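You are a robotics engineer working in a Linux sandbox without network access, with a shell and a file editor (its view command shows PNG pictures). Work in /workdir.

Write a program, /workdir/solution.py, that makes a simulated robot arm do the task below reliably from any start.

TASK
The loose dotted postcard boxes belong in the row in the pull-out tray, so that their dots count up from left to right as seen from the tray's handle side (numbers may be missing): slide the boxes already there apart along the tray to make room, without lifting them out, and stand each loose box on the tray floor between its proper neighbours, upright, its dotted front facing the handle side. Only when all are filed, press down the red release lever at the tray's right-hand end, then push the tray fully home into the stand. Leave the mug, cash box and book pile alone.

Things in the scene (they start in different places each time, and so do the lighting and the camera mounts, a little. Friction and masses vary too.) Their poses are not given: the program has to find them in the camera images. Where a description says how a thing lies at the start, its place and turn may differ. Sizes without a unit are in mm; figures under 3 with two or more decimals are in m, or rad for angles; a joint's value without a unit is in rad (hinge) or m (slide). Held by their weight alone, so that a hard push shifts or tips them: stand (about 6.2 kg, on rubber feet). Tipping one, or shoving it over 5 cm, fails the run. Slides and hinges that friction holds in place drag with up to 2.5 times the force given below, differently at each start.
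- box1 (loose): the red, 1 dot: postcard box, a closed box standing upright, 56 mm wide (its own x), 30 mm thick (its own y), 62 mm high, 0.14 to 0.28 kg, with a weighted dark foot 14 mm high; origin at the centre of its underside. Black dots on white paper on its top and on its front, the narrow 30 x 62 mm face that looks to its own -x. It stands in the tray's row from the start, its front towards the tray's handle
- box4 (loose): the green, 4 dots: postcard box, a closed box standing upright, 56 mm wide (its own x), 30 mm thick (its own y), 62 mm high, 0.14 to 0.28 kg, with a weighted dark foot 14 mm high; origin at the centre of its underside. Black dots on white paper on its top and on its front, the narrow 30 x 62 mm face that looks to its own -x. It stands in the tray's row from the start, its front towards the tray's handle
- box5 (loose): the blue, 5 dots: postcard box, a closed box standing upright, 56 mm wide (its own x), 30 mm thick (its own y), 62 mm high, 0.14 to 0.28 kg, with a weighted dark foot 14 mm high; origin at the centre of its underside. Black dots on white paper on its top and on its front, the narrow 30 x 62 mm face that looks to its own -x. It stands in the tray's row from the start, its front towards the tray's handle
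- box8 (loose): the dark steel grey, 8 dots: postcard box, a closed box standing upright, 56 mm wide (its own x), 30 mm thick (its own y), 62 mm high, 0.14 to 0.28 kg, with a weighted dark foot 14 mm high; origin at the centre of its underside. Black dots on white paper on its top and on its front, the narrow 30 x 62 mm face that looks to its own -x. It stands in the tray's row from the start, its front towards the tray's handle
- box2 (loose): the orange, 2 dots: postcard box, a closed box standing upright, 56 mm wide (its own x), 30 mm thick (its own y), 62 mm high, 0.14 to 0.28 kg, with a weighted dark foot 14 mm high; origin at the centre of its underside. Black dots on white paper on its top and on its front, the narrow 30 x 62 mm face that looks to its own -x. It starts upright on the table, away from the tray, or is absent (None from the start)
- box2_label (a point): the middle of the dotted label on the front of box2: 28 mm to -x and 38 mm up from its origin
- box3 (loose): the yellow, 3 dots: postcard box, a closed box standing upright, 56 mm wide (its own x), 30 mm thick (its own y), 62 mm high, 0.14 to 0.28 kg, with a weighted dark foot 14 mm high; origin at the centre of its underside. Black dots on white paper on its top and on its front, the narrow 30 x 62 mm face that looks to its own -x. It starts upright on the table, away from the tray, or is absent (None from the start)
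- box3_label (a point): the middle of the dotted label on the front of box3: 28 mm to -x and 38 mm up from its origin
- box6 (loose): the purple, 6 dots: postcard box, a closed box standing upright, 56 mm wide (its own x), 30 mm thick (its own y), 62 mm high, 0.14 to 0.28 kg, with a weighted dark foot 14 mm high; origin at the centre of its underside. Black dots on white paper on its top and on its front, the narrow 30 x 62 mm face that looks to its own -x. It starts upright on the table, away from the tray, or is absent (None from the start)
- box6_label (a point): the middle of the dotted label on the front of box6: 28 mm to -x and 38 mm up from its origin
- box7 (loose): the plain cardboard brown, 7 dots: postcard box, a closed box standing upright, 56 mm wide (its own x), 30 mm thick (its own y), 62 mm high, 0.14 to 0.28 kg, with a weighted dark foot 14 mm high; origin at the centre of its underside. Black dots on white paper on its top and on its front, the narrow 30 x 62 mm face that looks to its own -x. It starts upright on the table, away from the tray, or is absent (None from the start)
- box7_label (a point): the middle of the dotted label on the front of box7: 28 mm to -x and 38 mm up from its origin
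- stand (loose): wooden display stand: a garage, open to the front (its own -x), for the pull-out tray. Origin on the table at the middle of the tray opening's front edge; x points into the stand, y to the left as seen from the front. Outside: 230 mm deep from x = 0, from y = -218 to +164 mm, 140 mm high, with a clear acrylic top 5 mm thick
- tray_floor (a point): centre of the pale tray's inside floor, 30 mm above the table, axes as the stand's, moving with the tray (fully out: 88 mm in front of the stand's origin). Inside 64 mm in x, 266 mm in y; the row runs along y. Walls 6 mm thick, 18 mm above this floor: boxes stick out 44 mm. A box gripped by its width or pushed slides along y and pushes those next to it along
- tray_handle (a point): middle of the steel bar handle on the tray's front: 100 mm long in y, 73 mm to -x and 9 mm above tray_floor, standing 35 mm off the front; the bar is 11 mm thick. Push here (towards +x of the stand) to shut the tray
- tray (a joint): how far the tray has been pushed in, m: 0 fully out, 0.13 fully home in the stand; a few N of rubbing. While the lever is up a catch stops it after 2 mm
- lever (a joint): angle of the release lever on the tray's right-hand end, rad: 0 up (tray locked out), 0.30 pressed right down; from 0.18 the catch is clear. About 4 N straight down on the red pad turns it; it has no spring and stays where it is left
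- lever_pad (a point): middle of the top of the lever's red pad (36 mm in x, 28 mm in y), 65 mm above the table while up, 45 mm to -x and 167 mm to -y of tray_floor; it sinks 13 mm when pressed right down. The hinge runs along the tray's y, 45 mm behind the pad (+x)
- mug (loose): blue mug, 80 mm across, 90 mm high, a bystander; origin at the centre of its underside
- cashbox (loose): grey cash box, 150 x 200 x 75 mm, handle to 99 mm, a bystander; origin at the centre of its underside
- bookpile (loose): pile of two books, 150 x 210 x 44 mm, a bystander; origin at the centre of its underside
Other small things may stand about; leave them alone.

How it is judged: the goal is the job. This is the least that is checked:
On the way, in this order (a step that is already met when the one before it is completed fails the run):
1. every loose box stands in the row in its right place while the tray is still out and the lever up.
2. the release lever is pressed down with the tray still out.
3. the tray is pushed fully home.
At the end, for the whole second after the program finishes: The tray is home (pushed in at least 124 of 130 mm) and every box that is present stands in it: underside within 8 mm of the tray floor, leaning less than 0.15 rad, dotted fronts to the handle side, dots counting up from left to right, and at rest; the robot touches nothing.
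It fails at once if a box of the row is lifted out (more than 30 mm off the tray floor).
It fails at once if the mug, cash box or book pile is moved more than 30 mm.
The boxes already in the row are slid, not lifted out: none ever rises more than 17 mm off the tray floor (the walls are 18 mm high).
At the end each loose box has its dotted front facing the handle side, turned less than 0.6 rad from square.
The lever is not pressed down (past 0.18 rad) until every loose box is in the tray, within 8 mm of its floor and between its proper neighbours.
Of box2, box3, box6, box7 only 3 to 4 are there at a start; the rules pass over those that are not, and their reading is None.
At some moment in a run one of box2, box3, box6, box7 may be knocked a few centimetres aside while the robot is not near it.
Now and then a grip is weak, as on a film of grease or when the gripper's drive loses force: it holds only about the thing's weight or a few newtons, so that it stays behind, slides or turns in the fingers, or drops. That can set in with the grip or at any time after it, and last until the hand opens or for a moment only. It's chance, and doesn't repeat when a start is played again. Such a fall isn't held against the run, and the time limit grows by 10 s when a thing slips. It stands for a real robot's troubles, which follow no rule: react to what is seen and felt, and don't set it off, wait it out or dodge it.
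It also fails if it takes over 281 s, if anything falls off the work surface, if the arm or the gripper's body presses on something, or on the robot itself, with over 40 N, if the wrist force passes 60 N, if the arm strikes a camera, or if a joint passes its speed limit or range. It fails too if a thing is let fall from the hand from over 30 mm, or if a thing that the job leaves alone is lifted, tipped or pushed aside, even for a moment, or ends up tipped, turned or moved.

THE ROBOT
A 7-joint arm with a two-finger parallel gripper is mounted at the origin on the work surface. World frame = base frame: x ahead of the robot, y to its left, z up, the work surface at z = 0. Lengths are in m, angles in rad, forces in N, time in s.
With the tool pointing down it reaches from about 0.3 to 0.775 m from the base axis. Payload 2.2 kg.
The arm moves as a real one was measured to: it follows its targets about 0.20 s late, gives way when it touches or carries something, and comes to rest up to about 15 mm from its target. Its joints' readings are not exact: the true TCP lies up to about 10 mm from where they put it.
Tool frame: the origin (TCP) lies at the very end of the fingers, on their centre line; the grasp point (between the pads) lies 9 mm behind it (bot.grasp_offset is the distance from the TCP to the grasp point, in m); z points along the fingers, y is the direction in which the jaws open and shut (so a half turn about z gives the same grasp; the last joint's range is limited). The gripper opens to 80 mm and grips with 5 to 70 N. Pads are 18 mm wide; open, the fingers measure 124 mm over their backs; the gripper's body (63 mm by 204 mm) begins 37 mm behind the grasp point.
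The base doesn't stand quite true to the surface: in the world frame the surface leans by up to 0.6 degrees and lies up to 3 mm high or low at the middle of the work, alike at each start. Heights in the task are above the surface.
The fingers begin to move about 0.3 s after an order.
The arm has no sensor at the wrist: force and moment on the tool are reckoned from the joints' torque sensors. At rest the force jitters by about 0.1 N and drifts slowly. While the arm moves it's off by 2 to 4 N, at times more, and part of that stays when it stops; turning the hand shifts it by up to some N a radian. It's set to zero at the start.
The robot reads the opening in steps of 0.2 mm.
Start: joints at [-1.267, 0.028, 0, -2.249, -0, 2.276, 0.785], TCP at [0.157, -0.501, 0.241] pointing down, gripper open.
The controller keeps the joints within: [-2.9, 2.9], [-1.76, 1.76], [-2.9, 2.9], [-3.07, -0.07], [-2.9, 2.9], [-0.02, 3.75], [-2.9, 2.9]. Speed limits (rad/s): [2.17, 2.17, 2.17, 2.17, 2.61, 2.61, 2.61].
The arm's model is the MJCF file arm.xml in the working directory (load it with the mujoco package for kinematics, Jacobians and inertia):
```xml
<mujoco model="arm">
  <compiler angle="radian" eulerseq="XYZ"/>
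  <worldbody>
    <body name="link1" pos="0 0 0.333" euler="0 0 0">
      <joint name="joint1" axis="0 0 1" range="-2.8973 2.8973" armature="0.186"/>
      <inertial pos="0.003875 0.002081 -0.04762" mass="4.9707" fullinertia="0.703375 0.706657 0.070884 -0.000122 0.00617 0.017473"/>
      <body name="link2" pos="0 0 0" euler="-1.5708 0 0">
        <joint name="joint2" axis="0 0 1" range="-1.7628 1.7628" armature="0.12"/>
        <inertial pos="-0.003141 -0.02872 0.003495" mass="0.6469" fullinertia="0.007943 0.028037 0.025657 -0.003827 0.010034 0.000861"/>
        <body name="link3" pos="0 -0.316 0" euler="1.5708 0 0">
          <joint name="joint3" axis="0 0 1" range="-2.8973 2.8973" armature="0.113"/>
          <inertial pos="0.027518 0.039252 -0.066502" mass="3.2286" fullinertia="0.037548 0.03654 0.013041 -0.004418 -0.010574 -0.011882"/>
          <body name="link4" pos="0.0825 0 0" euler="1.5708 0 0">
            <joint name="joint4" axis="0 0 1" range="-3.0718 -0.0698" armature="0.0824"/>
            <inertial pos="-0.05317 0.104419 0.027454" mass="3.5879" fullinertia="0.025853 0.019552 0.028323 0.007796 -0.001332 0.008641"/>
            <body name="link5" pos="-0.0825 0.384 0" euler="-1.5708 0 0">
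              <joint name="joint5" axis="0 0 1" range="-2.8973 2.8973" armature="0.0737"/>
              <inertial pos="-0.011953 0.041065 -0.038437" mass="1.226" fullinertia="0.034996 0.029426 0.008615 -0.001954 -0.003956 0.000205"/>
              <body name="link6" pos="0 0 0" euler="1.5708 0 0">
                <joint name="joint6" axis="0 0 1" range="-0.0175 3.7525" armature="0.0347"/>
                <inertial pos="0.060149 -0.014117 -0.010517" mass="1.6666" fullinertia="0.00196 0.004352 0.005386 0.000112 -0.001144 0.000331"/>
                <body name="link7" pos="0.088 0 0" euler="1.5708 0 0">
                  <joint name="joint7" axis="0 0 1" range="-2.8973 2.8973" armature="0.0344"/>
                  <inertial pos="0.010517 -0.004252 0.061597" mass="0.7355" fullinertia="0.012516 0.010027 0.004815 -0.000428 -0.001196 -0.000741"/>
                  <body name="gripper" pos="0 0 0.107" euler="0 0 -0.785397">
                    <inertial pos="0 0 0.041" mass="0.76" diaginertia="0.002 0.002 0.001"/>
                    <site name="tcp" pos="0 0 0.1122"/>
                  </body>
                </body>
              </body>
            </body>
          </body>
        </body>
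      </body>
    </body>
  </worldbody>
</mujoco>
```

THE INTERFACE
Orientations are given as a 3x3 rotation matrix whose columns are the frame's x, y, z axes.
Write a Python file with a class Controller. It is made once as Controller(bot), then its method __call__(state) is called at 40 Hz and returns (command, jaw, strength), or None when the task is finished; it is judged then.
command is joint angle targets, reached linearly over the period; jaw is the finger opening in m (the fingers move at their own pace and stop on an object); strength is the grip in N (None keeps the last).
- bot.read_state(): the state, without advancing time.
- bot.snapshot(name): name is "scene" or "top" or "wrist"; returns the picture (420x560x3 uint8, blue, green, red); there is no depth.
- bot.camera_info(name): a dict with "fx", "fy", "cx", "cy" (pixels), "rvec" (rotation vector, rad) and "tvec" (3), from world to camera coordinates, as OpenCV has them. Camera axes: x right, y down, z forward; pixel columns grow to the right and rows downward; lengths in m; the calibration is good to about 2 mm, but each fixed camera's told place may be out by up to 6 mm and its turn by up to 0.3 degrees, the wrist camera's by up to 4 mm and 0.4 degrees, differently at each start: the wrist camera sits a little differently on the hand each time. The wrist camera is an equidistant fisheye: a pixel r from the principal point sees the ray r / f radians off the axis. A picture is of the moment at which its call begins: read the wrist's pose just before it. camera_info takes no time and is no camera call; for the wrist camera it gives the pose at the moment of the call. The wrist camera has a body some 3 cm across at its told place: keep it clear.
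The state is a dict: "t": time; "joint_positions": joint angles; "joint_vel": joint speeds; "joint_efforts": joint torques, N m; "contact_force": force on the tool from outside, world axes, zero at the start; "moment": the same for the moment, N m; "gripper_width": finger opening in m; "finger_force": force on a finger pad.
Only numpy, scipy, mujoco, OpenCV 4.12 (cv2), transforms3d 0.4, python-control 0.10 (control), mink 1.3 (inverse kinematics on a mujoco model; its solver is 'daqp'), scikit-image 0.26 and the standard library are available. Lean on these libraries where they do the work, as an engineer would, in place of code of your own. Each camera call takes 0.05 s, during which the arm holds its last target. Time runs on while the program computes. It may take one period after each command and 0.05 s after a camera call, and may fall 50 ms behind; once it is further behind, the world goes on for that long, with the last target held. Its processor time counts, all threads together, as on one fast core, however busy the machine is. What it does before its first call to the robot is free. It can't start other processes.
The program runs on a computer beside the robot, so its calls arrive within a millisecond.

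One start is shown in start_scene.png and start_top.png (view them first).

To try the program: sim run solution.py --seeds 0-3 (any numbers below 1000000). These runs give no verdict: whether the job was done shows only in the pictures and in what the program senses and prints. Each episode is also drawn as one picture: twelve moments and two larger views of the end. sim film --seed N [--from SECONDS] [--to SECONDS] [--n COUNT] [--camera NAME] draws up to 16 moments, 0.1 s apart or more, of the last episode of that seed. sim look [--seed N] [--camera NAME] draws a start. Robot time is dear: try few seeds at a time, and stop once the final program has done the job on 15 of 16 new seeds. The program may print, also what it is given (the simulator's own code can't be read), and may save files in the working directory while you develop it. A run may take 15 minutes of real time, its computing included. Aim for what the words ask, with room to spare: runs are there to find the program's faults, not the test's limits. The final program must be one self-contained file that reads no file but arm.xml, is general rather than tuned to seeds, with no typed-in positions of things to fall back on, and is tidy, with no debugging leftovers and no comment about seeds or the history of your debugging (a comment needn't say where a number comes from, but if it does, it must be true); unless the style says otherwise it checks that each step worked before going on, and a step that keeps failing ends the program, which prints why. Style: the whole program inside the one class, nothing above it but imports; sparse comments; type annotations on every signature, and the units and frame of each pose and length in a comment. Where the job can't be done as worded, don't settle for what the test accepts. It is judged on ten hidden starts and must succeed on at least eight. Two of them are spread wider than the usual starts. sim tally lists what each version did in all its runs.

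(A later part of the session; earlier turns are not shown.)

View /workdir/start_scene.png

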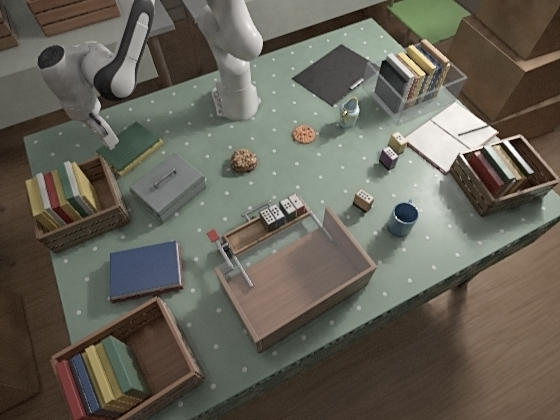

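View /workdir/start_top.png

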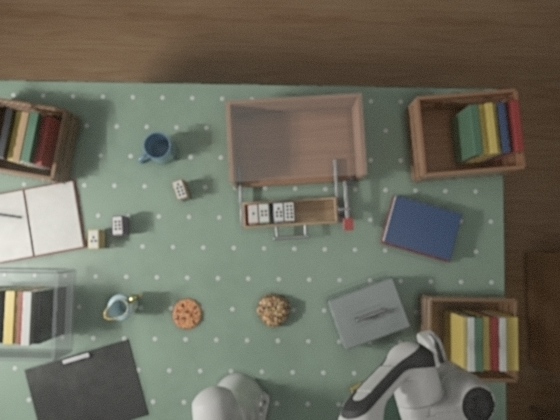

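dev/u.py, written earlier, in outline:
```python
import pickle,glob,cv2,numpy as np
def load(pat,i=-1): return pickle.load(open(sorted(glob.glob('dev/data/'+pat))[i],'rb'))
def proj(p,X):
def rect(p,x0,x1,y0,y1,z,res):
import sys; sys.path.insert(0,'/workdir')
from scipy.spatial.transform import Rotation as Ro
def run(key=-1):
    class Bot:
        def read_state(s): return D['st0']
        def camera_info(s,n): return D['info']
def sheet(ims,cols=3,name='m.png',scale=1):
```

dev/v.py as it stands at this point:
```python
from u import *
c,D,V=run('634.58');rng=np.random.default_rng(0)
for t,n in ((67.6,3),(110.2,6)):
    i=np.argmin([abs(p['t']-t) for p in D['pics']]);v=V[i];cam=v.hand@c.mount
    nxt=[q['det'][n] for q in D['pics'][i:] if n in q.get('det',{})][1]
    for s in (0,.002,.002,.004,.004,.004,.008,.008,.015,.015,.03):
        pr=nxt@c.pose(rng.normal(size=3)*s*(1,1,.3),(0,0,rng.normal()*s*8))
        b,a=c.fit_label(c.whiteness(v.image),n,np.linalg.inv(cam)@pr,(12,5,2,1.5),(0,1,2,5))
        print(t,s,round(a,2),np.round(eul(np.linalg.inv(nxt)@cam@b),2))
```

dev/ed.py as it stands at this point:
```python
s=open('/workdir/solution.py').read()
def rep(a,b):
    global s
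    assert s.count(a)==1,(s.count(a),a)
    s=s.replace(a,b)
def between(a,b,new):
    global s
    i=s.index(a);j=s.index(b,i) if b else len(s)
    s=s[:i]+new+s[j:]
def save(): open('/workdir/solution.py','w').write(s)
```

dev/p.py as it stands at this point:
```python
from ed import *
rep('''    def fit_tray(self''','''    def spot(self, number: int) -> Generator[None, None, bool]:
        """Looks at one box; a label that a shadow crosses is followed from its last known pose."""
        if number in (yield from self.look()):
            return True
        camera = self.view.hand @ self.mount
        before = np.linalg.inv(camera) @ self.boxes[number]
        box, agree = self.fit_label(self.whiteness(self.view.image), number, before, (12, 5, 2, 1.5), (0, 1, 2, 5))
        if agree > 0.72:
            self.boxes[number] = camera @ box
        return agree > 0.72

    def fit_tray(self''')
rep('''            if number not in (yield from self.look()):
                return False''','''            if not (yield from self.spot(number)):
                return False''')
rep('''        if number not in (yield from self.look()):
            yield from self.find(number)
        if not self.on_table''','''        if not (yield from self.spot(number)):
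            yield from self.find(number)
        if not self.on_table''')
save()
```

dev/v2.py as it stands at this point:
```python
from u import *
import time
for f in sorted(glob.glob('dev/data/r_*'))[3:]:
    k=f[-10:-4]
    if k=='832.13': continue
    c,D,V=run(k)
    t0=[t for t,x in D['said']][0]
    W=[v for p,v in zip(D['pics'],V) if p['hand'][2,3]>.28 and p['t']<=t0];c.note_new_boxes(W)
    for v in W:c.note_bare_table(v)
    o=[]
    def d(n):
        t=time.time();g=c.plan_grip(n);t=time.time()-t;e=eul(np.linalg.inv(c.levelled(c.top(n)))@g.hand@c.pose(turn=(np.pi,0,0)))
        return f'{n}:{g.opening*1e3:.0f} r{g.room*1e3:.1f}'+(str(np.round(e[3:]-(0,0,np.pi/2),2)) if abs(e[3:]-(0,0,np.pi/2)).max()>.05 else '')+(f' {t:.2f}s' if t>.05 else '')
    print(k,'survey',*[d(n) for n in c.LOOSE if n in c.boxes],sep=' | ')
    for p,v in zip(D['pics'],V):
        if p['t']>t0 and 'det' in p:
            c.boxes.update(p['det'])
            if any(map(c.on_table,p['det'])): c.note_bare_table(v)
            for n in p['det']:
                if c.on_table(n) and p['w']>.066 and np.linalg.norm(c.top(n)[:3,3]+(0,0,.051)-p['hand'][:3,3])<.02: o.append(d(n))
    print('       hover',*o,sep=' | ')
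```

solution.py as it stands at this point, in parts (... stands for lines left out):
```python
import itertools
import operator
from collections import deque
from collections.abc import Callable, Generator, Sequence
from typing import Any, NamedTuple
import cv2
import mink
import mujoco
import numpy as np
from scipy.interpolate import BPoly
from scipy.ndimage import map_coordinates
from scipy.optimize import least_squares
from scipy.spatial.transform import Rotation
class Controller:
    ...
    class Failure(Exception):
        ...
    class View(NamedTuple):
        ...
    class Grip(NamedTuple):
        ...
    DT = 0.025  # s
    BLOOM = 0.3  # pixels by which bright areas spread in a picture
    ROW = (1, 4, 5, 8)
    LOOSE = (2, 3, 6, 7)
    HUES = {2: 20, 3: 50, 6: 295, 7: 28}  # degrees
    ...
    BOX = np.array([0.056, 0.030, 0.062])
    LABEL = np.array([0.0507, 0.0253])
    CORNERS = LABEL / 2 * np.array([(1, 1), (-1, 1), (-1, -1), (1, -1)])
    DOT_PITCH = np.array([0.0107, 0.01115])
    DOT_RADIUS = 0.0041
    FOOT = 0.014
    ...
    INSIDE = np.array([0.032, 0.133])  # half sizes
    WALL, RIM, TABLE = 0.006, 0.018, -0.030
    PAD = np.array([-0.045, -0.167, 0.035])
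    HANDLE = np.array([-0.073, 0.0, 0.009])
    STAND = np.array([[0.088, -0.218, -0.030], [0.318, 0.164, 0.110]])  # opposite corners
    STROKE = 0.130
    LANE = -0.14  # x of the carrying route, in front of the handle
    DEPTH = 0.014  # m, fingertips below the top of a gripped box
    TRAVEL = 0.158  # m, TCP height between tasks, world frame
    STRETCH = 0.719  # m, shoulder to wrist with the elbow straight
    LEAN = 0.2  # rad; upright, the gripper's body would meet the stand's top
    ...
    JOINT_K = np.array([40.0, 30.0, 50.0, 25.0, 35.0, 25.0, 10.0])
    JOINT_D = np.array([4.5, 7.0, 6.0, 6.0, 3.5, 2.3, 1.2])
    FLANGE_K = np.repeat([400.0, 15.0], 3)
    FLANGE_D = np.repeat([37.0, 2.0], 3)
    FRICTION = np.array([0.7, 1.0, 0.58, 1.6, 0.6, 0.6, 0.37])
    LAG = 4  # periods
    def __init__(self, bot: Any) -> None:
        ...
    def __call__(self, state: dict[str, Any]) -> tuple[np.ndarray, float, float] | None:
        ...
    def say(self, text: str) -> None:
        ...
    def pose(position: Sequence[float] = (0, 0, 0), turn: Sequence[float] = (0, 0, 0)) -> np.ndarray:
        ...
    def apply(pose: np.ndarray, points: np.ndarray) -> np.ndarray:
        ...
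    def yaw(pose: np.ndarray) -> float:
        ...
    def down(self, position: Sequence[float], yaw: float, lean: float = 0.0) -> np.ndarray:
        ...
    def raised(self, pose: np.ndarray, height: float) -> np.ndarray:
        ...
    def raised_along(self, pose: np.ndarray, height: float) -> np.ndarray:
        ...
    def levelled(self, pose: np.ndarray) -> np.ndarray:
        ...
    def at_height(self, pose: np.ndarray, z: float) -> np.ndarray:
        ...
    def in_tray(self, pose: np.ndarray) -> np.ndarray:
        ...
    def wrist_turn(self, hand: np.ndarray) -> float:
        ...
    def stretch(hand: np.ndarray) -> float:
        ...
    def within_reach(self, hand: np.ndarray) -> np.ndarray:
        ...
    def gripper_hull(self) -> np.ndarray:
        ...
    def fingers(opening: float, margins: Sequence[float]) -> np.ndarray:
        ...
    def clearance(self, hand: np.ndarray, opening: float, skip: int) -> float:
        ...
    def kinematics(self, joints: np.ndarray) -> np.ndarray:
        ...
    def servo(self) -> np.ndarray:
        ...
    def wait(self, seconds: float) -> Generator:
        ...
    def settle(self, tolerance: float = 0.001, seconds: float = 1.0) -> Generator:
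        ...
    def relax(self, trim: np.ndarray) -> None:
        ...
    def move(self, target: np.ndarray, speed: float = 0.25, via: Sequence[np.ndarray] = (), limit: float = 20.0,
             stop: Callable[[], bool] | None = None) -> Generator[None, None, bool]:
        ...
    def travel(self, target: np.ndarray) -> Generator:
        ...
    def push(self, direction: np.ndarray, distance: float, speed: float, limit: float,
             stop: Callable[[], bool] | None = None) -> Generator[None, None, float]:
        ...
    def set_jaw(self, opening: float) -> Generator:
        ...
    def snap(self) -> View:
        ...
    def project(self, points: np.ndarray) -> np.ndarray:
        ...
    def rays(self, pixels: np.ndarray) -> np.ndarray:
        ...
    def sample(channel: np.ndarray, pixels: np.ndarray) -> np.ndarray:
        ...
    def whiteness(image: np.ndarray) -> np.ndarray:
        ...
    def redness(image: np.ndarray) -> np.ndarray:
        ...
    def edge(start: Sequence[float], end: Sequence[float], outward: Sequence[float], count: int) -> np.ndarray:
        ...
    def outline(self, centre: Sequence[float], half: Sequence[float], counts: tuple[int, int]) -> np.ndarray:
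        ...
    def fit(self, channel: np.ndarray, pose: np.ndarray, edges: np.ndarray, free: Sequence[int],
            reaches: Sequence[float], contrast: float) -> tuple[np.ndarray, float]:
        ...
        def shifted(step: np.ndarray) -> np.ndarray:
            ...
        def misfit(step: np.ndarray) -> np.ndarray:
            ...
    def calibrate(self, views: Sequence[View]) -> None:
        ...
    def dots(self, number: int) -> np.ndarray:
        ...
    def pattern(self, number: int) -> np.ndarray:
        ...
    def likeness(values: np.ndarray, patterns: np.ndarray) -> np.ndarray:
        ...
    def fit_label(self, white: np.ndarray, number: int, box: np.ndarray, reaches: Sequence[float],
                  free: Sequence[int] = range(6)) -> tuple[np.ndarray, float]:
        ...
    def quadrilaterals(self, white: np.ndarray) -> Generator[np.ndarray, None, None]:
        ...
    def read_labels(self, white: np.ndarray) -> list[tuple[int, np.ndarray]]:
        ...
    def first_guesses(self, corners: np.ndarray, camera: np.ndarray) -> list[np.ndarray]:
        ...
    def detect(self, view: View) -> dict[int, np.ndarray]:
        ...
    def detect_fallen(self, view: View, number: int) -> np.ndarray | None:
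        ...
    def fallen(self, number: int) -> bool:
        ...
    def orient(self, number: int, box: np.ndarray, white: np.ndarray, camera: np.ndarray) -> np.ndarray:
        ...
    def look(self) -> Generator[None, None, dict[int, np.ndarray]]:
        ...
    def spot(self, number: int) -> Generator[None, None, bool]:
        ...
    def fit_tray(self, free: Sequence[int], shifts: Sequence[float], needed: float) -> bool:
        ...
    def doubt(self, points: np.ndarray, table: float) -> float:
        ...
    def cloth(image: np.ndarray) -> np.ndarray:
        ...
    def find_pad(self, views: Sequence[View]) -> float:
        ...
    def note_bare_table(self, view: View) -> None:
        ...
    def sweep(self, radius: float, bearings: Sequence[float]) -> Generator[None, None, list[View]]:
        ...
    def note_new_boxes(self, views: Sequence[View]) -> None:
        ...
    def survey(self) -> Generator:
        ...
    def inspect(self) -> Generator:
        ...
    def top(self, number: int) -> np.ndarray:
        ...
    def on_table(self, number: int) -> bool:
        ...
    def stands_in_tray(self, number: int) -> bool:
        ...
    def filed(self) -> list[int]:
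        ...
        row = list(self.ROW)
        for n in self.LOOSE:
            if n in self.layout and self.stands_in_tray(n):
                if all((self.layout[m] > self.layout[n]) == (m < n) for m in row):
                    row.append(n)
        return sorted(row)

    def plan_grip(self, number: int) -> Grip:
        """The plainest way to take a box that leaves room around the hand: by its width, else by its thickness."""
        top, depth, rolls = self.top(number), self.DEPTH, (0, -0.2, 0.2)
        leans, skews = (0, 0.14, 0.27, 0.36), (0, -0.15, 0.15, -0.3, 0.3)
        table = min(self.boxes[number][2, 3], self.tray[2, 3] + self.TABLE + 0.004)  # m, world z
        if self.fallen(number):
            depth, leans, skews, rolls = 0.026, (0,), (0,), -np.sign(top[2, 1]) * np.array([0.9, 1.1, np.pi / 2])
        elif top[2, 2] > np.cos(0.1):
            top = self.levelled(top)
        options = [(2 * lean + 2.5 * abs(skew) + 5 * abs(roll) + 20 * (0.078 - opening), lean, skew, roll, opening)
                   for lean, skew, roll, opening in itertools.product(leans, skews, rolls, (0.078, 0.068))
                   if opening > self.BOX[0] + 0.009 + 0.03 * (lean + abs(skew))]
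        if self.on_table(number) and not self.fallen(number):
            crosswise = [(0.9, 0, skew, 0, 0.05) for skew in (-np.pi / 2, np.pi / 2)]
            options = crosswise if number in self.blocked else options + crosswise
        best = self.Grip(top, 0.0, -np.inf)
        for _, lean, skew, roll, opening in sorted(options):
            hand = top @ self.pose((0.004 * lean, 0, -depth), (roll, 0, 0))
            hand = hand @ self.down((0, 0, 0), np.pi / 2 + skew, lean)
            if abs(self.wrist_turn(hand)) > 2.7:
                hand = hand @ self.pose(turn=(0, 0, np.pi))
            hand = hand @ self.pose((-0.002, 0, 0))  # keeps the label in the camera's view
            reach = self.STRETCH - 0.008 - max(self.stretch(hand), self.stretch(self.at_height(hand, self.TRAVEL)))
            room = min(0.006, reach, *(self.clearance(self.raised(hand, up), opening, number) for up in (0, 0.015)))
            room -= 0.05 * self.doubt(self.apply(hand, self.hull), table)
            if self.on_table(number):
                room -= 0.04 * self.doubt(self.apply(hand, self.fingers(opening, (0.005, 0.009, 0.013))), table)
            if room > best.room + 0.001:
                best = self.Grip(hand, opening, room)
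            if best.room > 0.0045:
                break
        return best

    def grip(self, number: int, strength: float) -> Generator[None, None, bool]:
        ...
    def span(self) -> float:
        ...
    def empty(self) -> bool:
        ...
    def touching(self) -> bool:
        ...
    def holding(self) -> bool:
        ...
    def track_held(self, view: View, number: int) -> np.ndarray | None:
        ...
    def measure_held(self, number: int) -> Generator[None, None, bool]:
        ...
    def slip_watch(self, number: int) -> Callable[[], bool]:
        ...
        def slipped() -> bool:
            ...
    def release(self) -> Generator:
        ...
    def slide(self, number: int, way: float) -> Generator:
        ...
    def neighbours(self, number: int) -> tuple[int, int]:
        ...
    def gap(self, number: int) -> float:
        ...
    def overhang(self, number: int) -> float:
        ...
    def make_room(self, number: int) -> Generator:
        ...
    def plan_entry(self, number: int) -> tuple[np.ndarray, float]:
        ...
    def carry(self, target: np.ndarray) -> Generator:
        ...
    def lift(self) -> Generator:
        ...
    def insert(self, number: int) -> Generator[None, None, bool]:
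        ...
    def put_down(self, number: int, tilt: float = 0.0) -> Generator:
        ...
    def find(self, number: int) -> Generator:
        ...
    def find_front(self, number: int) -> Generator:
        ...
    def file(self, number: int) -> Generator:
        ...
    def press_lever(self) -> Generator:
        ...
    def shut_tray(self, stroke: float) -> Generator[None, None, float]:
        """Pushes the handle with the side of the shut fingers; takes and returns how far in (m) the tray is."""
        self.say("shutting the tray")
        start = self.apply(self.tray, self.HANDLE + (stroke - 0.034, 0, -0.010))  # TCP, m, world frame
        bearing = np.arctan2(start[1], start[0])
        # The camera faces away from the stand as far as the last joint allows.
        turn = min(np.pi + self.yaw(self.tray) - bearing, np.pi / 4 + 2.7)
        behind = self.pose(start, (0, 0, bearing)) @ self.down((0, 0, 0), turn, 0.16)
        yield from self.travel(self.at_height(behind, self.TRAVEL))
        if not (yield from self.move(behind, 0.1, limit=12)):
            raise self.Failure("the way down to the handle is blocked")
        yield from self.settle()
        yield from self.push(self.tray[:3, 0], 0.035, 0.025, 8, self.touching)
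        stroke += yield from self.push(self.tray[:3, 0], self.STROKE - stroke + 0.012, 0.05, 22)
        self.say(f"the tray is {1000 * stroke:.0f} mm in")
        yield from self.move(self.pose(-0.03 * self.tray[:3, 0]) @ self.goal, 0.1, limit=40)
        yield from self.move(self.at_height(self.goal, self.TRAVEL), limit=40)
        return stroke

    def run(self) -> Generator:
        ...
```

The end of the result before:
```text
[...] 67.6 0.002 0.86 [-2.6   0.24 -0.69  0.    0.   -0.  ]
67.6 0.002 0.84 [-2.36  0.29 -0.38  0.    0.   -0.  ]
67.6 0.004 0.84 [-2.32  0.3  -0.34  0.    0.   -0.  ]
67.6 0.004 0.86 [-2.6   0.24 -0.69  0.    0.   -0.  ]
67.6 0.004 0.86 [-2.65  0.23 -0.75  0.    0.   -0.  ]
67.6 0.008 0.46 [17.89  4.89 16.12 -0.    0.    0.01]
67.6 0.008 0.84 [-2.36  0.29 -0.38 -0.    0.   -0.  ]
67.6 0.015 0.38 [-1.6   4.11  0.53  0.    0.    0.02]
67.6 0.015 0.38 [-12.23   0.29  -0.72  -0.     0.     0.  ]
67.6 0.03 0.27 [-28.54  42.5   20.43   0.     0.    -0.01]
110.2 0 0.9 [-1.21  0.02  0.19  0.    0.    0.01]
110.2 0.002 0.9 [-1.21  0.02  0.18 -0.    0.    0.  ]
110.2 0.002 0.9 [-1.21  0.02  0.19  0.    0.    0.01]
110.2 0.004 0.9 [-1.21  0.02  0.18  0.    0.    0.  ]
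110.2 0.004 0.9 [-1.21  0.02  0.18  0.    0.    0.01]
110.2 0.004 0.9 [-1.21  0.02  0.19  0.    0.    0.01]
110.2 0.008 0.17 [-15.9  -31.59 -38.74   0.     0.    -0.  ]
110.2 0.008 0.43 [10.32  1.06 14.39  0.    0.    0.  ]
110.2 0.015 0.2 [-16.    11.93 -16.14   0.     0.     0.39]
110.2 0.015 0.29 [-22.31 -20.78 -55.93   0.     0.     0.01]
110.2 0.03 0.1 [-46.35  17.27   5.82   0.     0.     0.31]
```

```bash
cd /workdir && cat > dev/v.py <<'EOF'
from u import *
ims=[]
for f in sorted(glob.glob('dev/data/r_*'))[-7:]:
    k=f[-10:-4]
    c,D,V=run(k)
    t0=[t for t,x in D['said'] if x.startswith('press')]
    if not t0: continue
    L=[l for l in D['log'] if l['t']>t0[0]][::4]
    P=np.vstack([c.apply(l['hand'],c.hull) for l in L])
    top=dict(ci=D['topinfo'],name='top',im=D['top0'])
    im=rect(top,.2,.65,-.55,.05,.075,.001)
    for z,col in ((.101,(0,255,255)),(.078,(0,0,255))):
        for p in P[P[:,2]<z]: im[int((.65-p[0])*1e3),int((.05-p[1])*1e3)]=col
    cv2.putText(im,k,(5,20),0,.7,(0,255,255),2);ims.append(im[:450,:600]);print(k,P[:,2].min(),c.mount[:3,3])
sheet(ims,3)
EOF
python dev/v.py; python - <<'EOF'
import sys; sys.path.insert(0,'dev')
from u import *
fs=sorted(glob.glob('pics/look_*.png'));ims=[cv2.imread(f) for f in fs];print(len(fs),set(i.shape for i in ims))
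o=[]
for f,i in zip(fs,ims):
    j=i[170:370,220:460].copy();cv2.putText(j,f[10:-4],(5,20),0,.7,(0,255,255),2);o.append(j)
sheet(o,7,'m2.png')
EOF
```

View /workdir/m.png

View /workdir/m2.png

```text
972.14 0.06606186160774857 [ 0.074  -0.0174 -0.0928]
992.37 0.06529510020173349 [ 0.0714 -0.0174 -0.0934]
034.98 0.06639800959637512 [ 0.0762 -0.018  -0.0922]
440.57 0.06522434977897579 [ 0.0735 -0.0197 -0.0913]
452.00 0.06603064563649891 [ 0.0762 -0.018  -0.0922]
634.58 0.06665906958182335 [ 0.0726 -0.0204 -0.0936]
32 {(420, 560, 3)}
```

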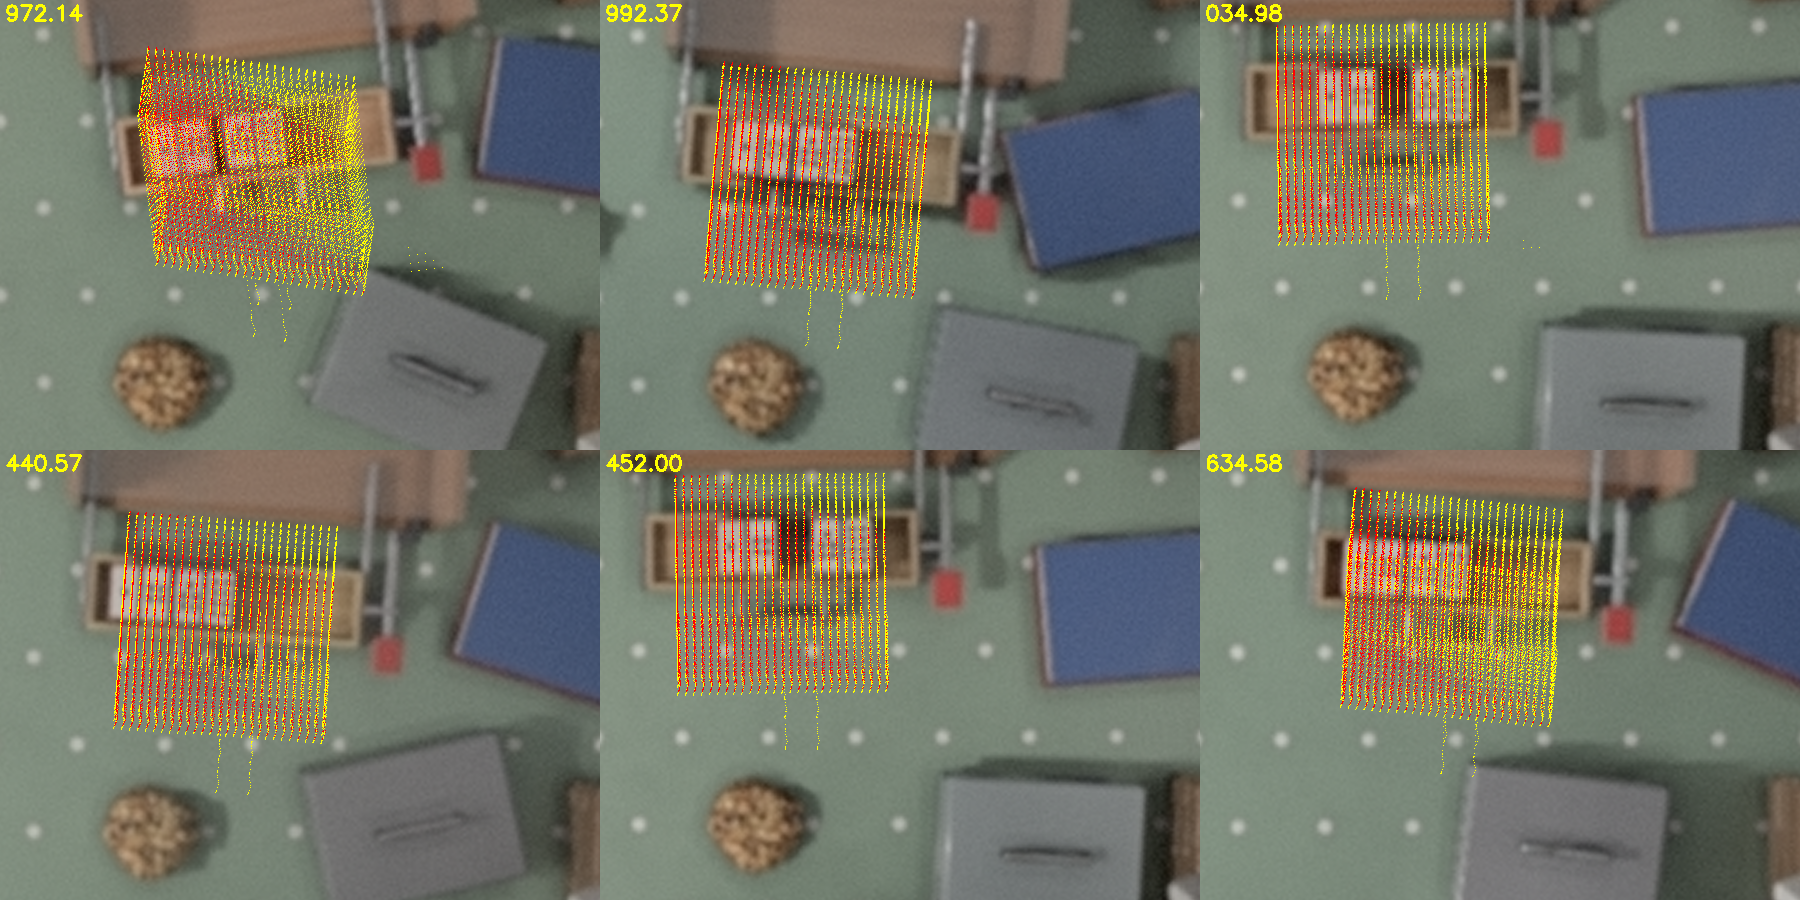

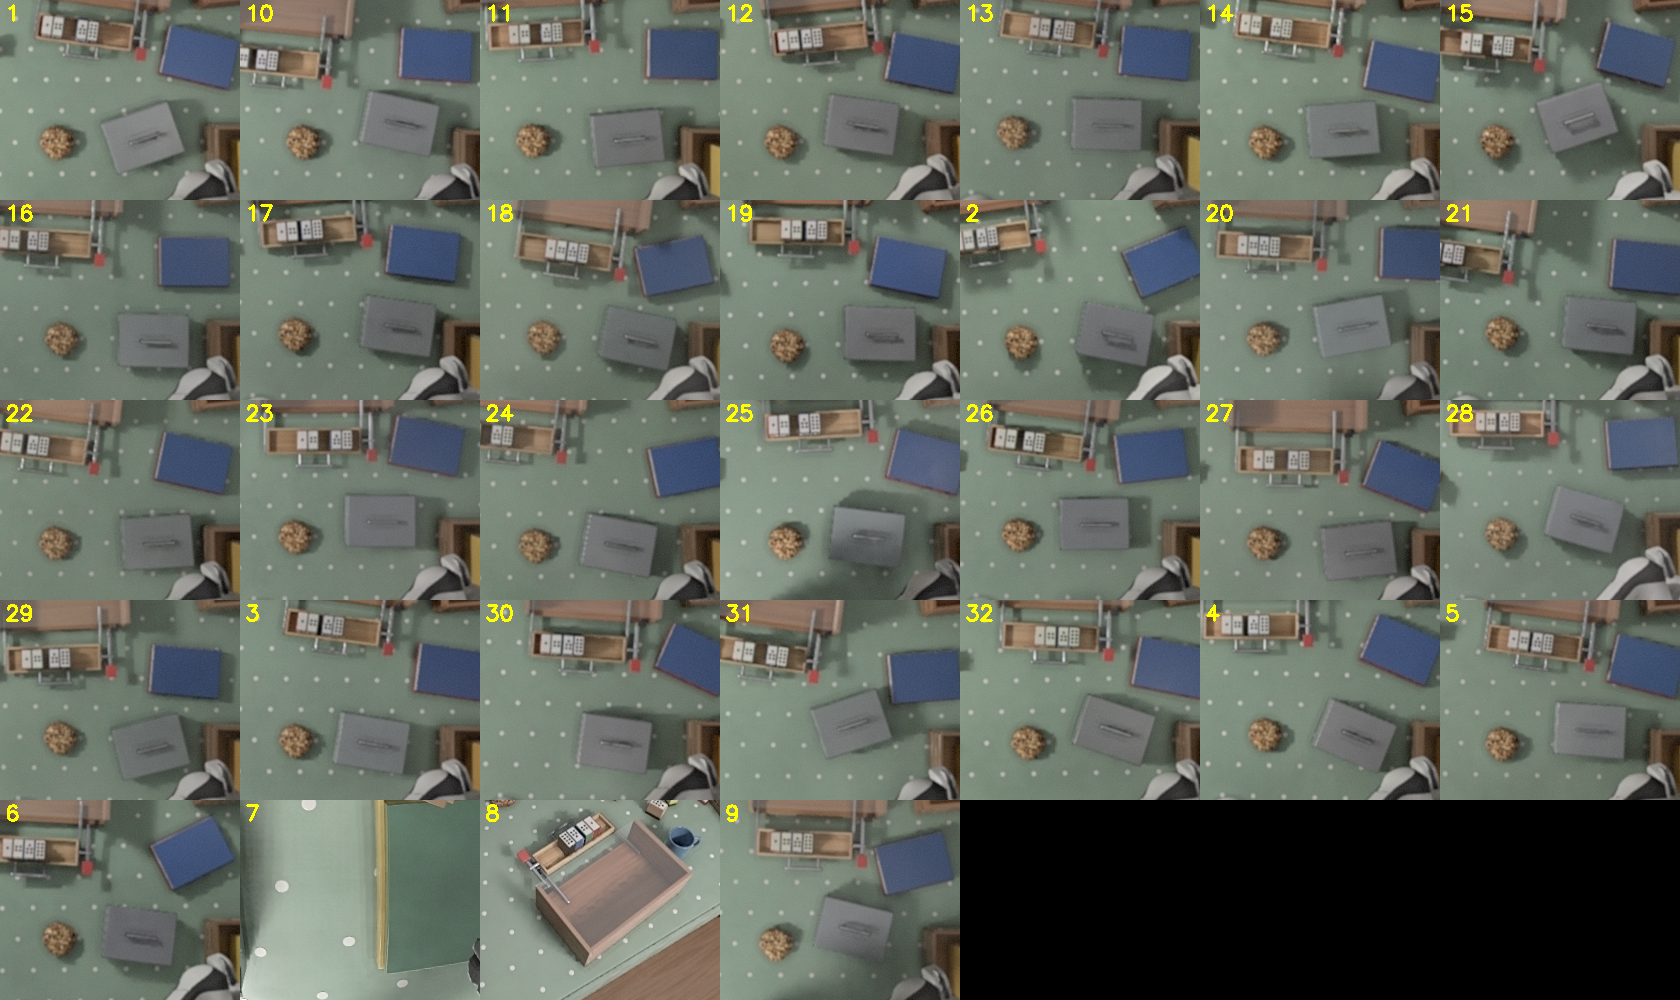

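```bash
cd /workdir && cat > dev/p.py <<'EOF'
from ed import *
rep('''        start = self.apply(self.tray, self.HANDLE + (stroke - 0.034, 0, -0.010))  # TCP, m, world frame
''','''        start = self.apply(self.tray, self.HANDLE + (stroke - 0.032, 0.022, -0.007))  # TCP, m, world frame
''')
rep('''"""Pushes the handle with the side of the shut fingers; takes and returns how far in (m) the tray is."""''',
    '''"""Pushes the handle's left half with the shut fingers' side; takes and returns how far in (m) the tray is."""''')
save()
EOF
python dev/p.py; awk 'length>120' solution.py; python -m pyflakes solution.py 2>&1 | head; python - <<'EOF'
import ast,re
src=open('/workdir/solution.py').read();t=ast.parse(src)
print([type(n).__name__ for n in t.body])
for n in ast.walk(t):
    if isinstance(n,ast.FunctionDef):
        if n.returns is None or any(a.annotation is None and a.arg!='self' for a in n.args.args): print('unannotated',n.name)
        if not n.name.startswith('__') and len(re.findall(r'\b'+n.name+r'\b',src))<2: print('unused',n.name)
    if isinstance(n,ast.Lambda): print('lambda',n.lineno)
for m in set(re.findall(r'\b[A-Z_]{3,}\b',src)):
    if src.count(m)<2: print('const?',m)
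EOF
grep -n "def plan_grip" -A75 solution.py
```

```text
['Import', 'Import', 'ImportFrom', 'ImportFrom', 'ImportFrom', 'Import', 'Import', 'Import', 'Import', 'ImportFrom', 'ImportFrom', 'ImportFrom', 'ImportFrom', 'ClassDef']
const? INTER_LINEAR
const? SOLVEPNP_IPPE
const? RETR_CCOMP
const? CHAIN_APPROX_SIMPLE
const? MORPH_CLOSE
756:    def plan_grip(self, number: int) -> Grip:
757-        """The plainest way to take a box that leaves room around the hand: by its width, else by its thickness."""
758-        top, depth, rolls = self.top(number), self.DEPTH, (0, -0.2, 0.2)
759-        leans, skews = (0, 0.14, 0.27, 0.36), (0, -0.15, 0.15, -0.3, 0.3)
760-        table = min(self.boxes[number][2, 3], self.tray[2, 3] + self.TABLE + 0.004)  # m, world z
761-        if self.fallen(number):
762-            depth, leans, skews, rolls = 0.026, (0,), (0,), -np.sign(top[2, 1]) * np.array([0.9, 1.1, np.pi / 2])
763-        elif top[2, 2] > np.cos(0.1):
764-            top = self.levelled(top)
765-        options = [(2 * lean + 2.5 * abs(skew) + 5 * abs(roll) + 20 * (0.078 - opening), lean, skew, roll, opening)
766-                   for lean, skew, roll, opening in itertools.product(leans, skews, rolls, (0.078, 0.068))
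767-                   if opening > self.BOX[0] + 0.009 + 0.03 * (lean + abs(skew))]
768-        if self.on_table(number) and not self.fallen(number):
769-            crosswise = [(0.9, 0, skew, 0, 0.05) for skew in (-np.pi / 2, np.pi / 2)]
770-            options = crosswise if number in self.blocked else options + crosswise
771-        best = self.Grip(top, 0.0, -np.inf)
772-        for _, lean, skew, roll, opening in sorted(options):
773-            hand = top @ self.pose((0.004 * lean, 0, -depth), (roll, 0, 0))
774-            hand = hand @ self.down((0, 0, 0), np.pi / 2 + skew, lean)
775-            if abs(self.wrist_turn(hand)) > 2.7:
776-                hand = hand @ self.pose(turn=(0, 0, np.pi))
777-            hand = hand @ self.pose((-0.002, 0, 0))  # keeps the label in the camera's view
778-            reach = self.STRETCH - 0.008 - max(self.stretch(hand), self.stretch(self.at_height(hand, self.TRAVEL)))
779-            room = min(0.006, reach, *(self.clearance(self.raised(hand, up), opening, number) for up in (0, 0.015)))
780-            room -= 0.05 * self.doubt(self.apply(hand, self.hull), table)
781-            if self.on_table(number):
782-                room -= 0.04 * self.doubt(self.apply(hand, self.fingers(opening, (0.005, 0.009, 0.013))), table)
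783-            if room > best.room + 0.001:
784-                best = self.Grip(hand, opening, room)
785-            if best.room > 0.0045:
786-                break
787-        return best
788-
789-    def grip(self, number: int, strength: float) -> Generator[None, None, bool]:
790-        """Closes the fingers on a box, after a close look at where it stands now."""
791-        hand, self.jaw, _ = self.plan_grip(number)
792-        for _ in range(0 if self.fallen(number) else 3):
793-            hover = self.raised(hand, 0.05 if hand[2, 3] > 0.06 else 0.065)
794-            change = np.linalg.inv(self.goal) @ hover
795-            if np.linalg.norm(hover[:2, 3] - self.goal[:2, 3]) > 0.03 or abs(self.yaw(change)) > 0.5:
796-                yield from self.travel(self.at_height(hover, max(self.TRAVEL, hover[2, 3])))
797-            yield from self.move(hover)
798-            if not (yield from self.spot(number)):
799-                return False
800-            before, (hand, self.jaw, _) = hand, self.plan_grip(number)
801-            change = np.linalg.inv(before) @ hand
802-            if np.linalg.norm(change[:2, 3]) < 0.015 and abs(self.yaw(change)) < 0.35:
803-                break
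804-        else:
805-            yield from self.travel(self.at_height(hand, self.TRAVEL))
806-        arrived = yield from self.move(self.raised(hand, 0.03), 0.12, limit=12, stop=self.touching)
807-        yield from self.settle(0.002, 0.5)
808-        if arrived and (yield from self.move(hand, 0.06, limit=9, stop=self.touching)):
809-            yield from self.settle()
810-            self.strength = strength
811-            yield from self.set_jaw(0.02)
812-            self.held = np.linalg.inv(self.hand) @ self.boxes[number]
813-            self.blocked.discard(number)
814-            if not self.empty():
815-                return True
816-        else:
817-            self.say(f"the hand met something on its way to box {number}")
818-            self.blocked ^= {number}
819-        yield from self.move(self.raised(self.goal, 0.05), 0.12)
820-        return False
821-
822-    def span(self) -> float:
823-        """Size (m) of the gripped box between the fingers."""
824-        return float(self.BOX[np.abs(self.held[1, :2]).argmax()])
825-
826-    def empty(self) -> bool:
827-        return self.state["gripper_width"] < self.span() - 0.005
828-
829-    def touching(self) -> bool:
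830-        return self.state["finger_force"] > 0.3
831-
```

```bash
cd /workdir && md5sum solution.py && sim run solution.py --seeds 400-403; cat dev/ends.py
```

```text
fddc9817f934e4ddb9792e1202f51cbf  solution.py
seed 400: ran (120.37 s, 4.37 s of it while the program computed)
  peaks (forces smoothed over 0.04 s; joint_speed as a share of its limit): {'wrist_N': 27.31, 'joint_speed': 0.53}
  printed:
       8.6 s  loose boxes: [2, 3, 6, 7]
       8.6 s  sliding box 1 by +73 mm
      18.3 s  sliding box 4 by -69 mm
      29.3 s  filing box 2
      45.2 s  filing box 3
      61.2 s  sliding box 5 by +84 mm
      71.5 s  filing box 6
      89.3 s  filing box 7
     104.4 s  pressing the lever
     108.7 s  the pad sank 11 mm
     108.7 s  shutting the tray
     117.2 s  the tray is 131 mm in
     119.1 s  done
seed 401: ran (109.3 s, 3.88 s of it while the program computed)
  peaks (forces smoothed over 0.04 s; joint_speed as a share of its limit): {'wrist_N': 26.07, 'joint_speed': 0.56}
  printed:
      13.4 s  loose boxes: [2, 6, 7]
      13.4 s  sliding box 4 by -109 mm
      24.9 s  filing box 2
      42.0 s  sliding box 5 by +114 mm
      55.5 s  filing box 6
      73.4 s  filing box 7
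      92.4 s  pressing the lever
      97.5 s  the pad sank 13 mm
      97.5 s  shutting the tray
     106.2 s  the tray is 133 mm in
     108.0 s  done
seed 402: ran (129.12 s, 5.65 s of it while the program computed)
  peaks (forces smoothed over 0.04 s; joint_speed as a share of its limit): {'wrist_N': 25.71, 'joint_speed': 0.53}
  printed:
       8.7 s  loose boxes: [2, 3, 6, 7]
       8.7 s  sliding box 1 by +84 mm
      20.3 s  filing box 2
      36.7 s  filing box 3
      51.4 s  sliding box 8 by -49 mm
      56.4 s  box 8 slipped or stuck after 8 mm
      59.6 s  sliding box 8 by -49 mm
      69.2 s  sliding box 5 by +34 mm
      79.8 s  filing box 6
      95.8 s  filing box 7
     113.2 s  pressing the lever
     117.4 s  the pad sank 12 mm
     117.4 s  shutting the tray
     126.0 s  the tray is 131 mm in
     127.8 s  done
seed 403: ran (123.19 s, 4.92 s of it while the program computed)
  peaks (forces smoothed over 0.04 s; joint_speed as a share of its limit): {'wrist_N': 28.6, 'joint_speed': 0.58}
  printed:
       8.7 s  loose boxes: [2, 3, 6, 7]
       8.7 s  sliding box 4 by -83 mm
      18.4 s  filing box 2
      37.9 s  filing box 3
      54.5 s  sliding box 5 by +84 mm
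      67.0 s  filing box 6
      72.4 s  box 6 slipped or stuck
      74.5 s  filing box 6
      91.2 s  filing box 7
     107.1 s  pressing the lever
     111.5 s  the pad sank 12 mm
     111.5 s  shutting the tray
     120.1 s  the tray is 131 mm in
     121.9 s  done
seed 400 drawn, picture: /workdir/pics/film_45_400.png
seed 401 drawn, picture: /workdir/pics/film_45_401.png
seed 402 drawn, picture: /workdir/pics/film_45_402.png
seed 403 drawn, picture: /workdir/pics/film_45_403.png
4 run
from u import *
out=[]
for f in sys.argv[1:]:
    im=cv2.imread(f);a=cv2.resize(im[675:,600:][50:330,60:500],None,fx=1.25,fy=1.25);cv2.putText(a,f[10:-4],(5,20),0,.7,(0,255,255),2);out.append(a)
sheet(out,3 if len(out)>4 else 2)
```

View /workdir/pics/film_45_402.png

```bash
cd /workdir && sim film --seed 402 --from 53.5 --to 60 --n 12 --camera wrist; for s in 400 401 402 403; do sim film --seed $s --n 2 --camera top; done
```

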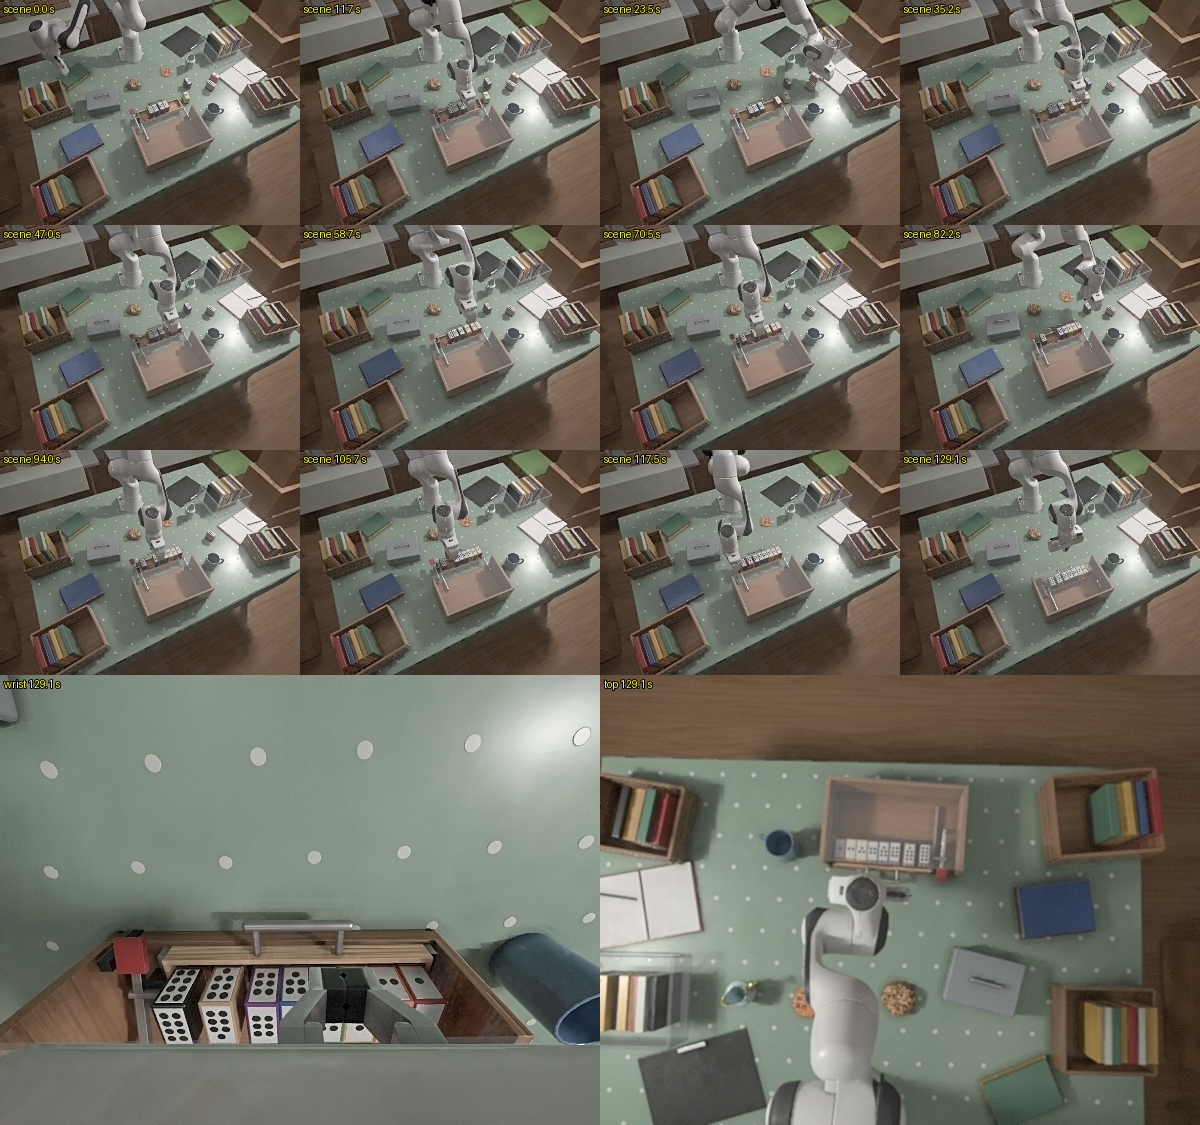

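```text
picture: /workdir/pics/part_5_402.png
picture: /workdir/pics/part_6_400.png
picture: /workdir/pics/part_7_401.png
picture: /workdir/pics/part_8_402.png
picture: /workdir/pics/part_9_403.png
```

View /workdir/pics/part_5_402.png

View /workdir/pics/part_6_400.png

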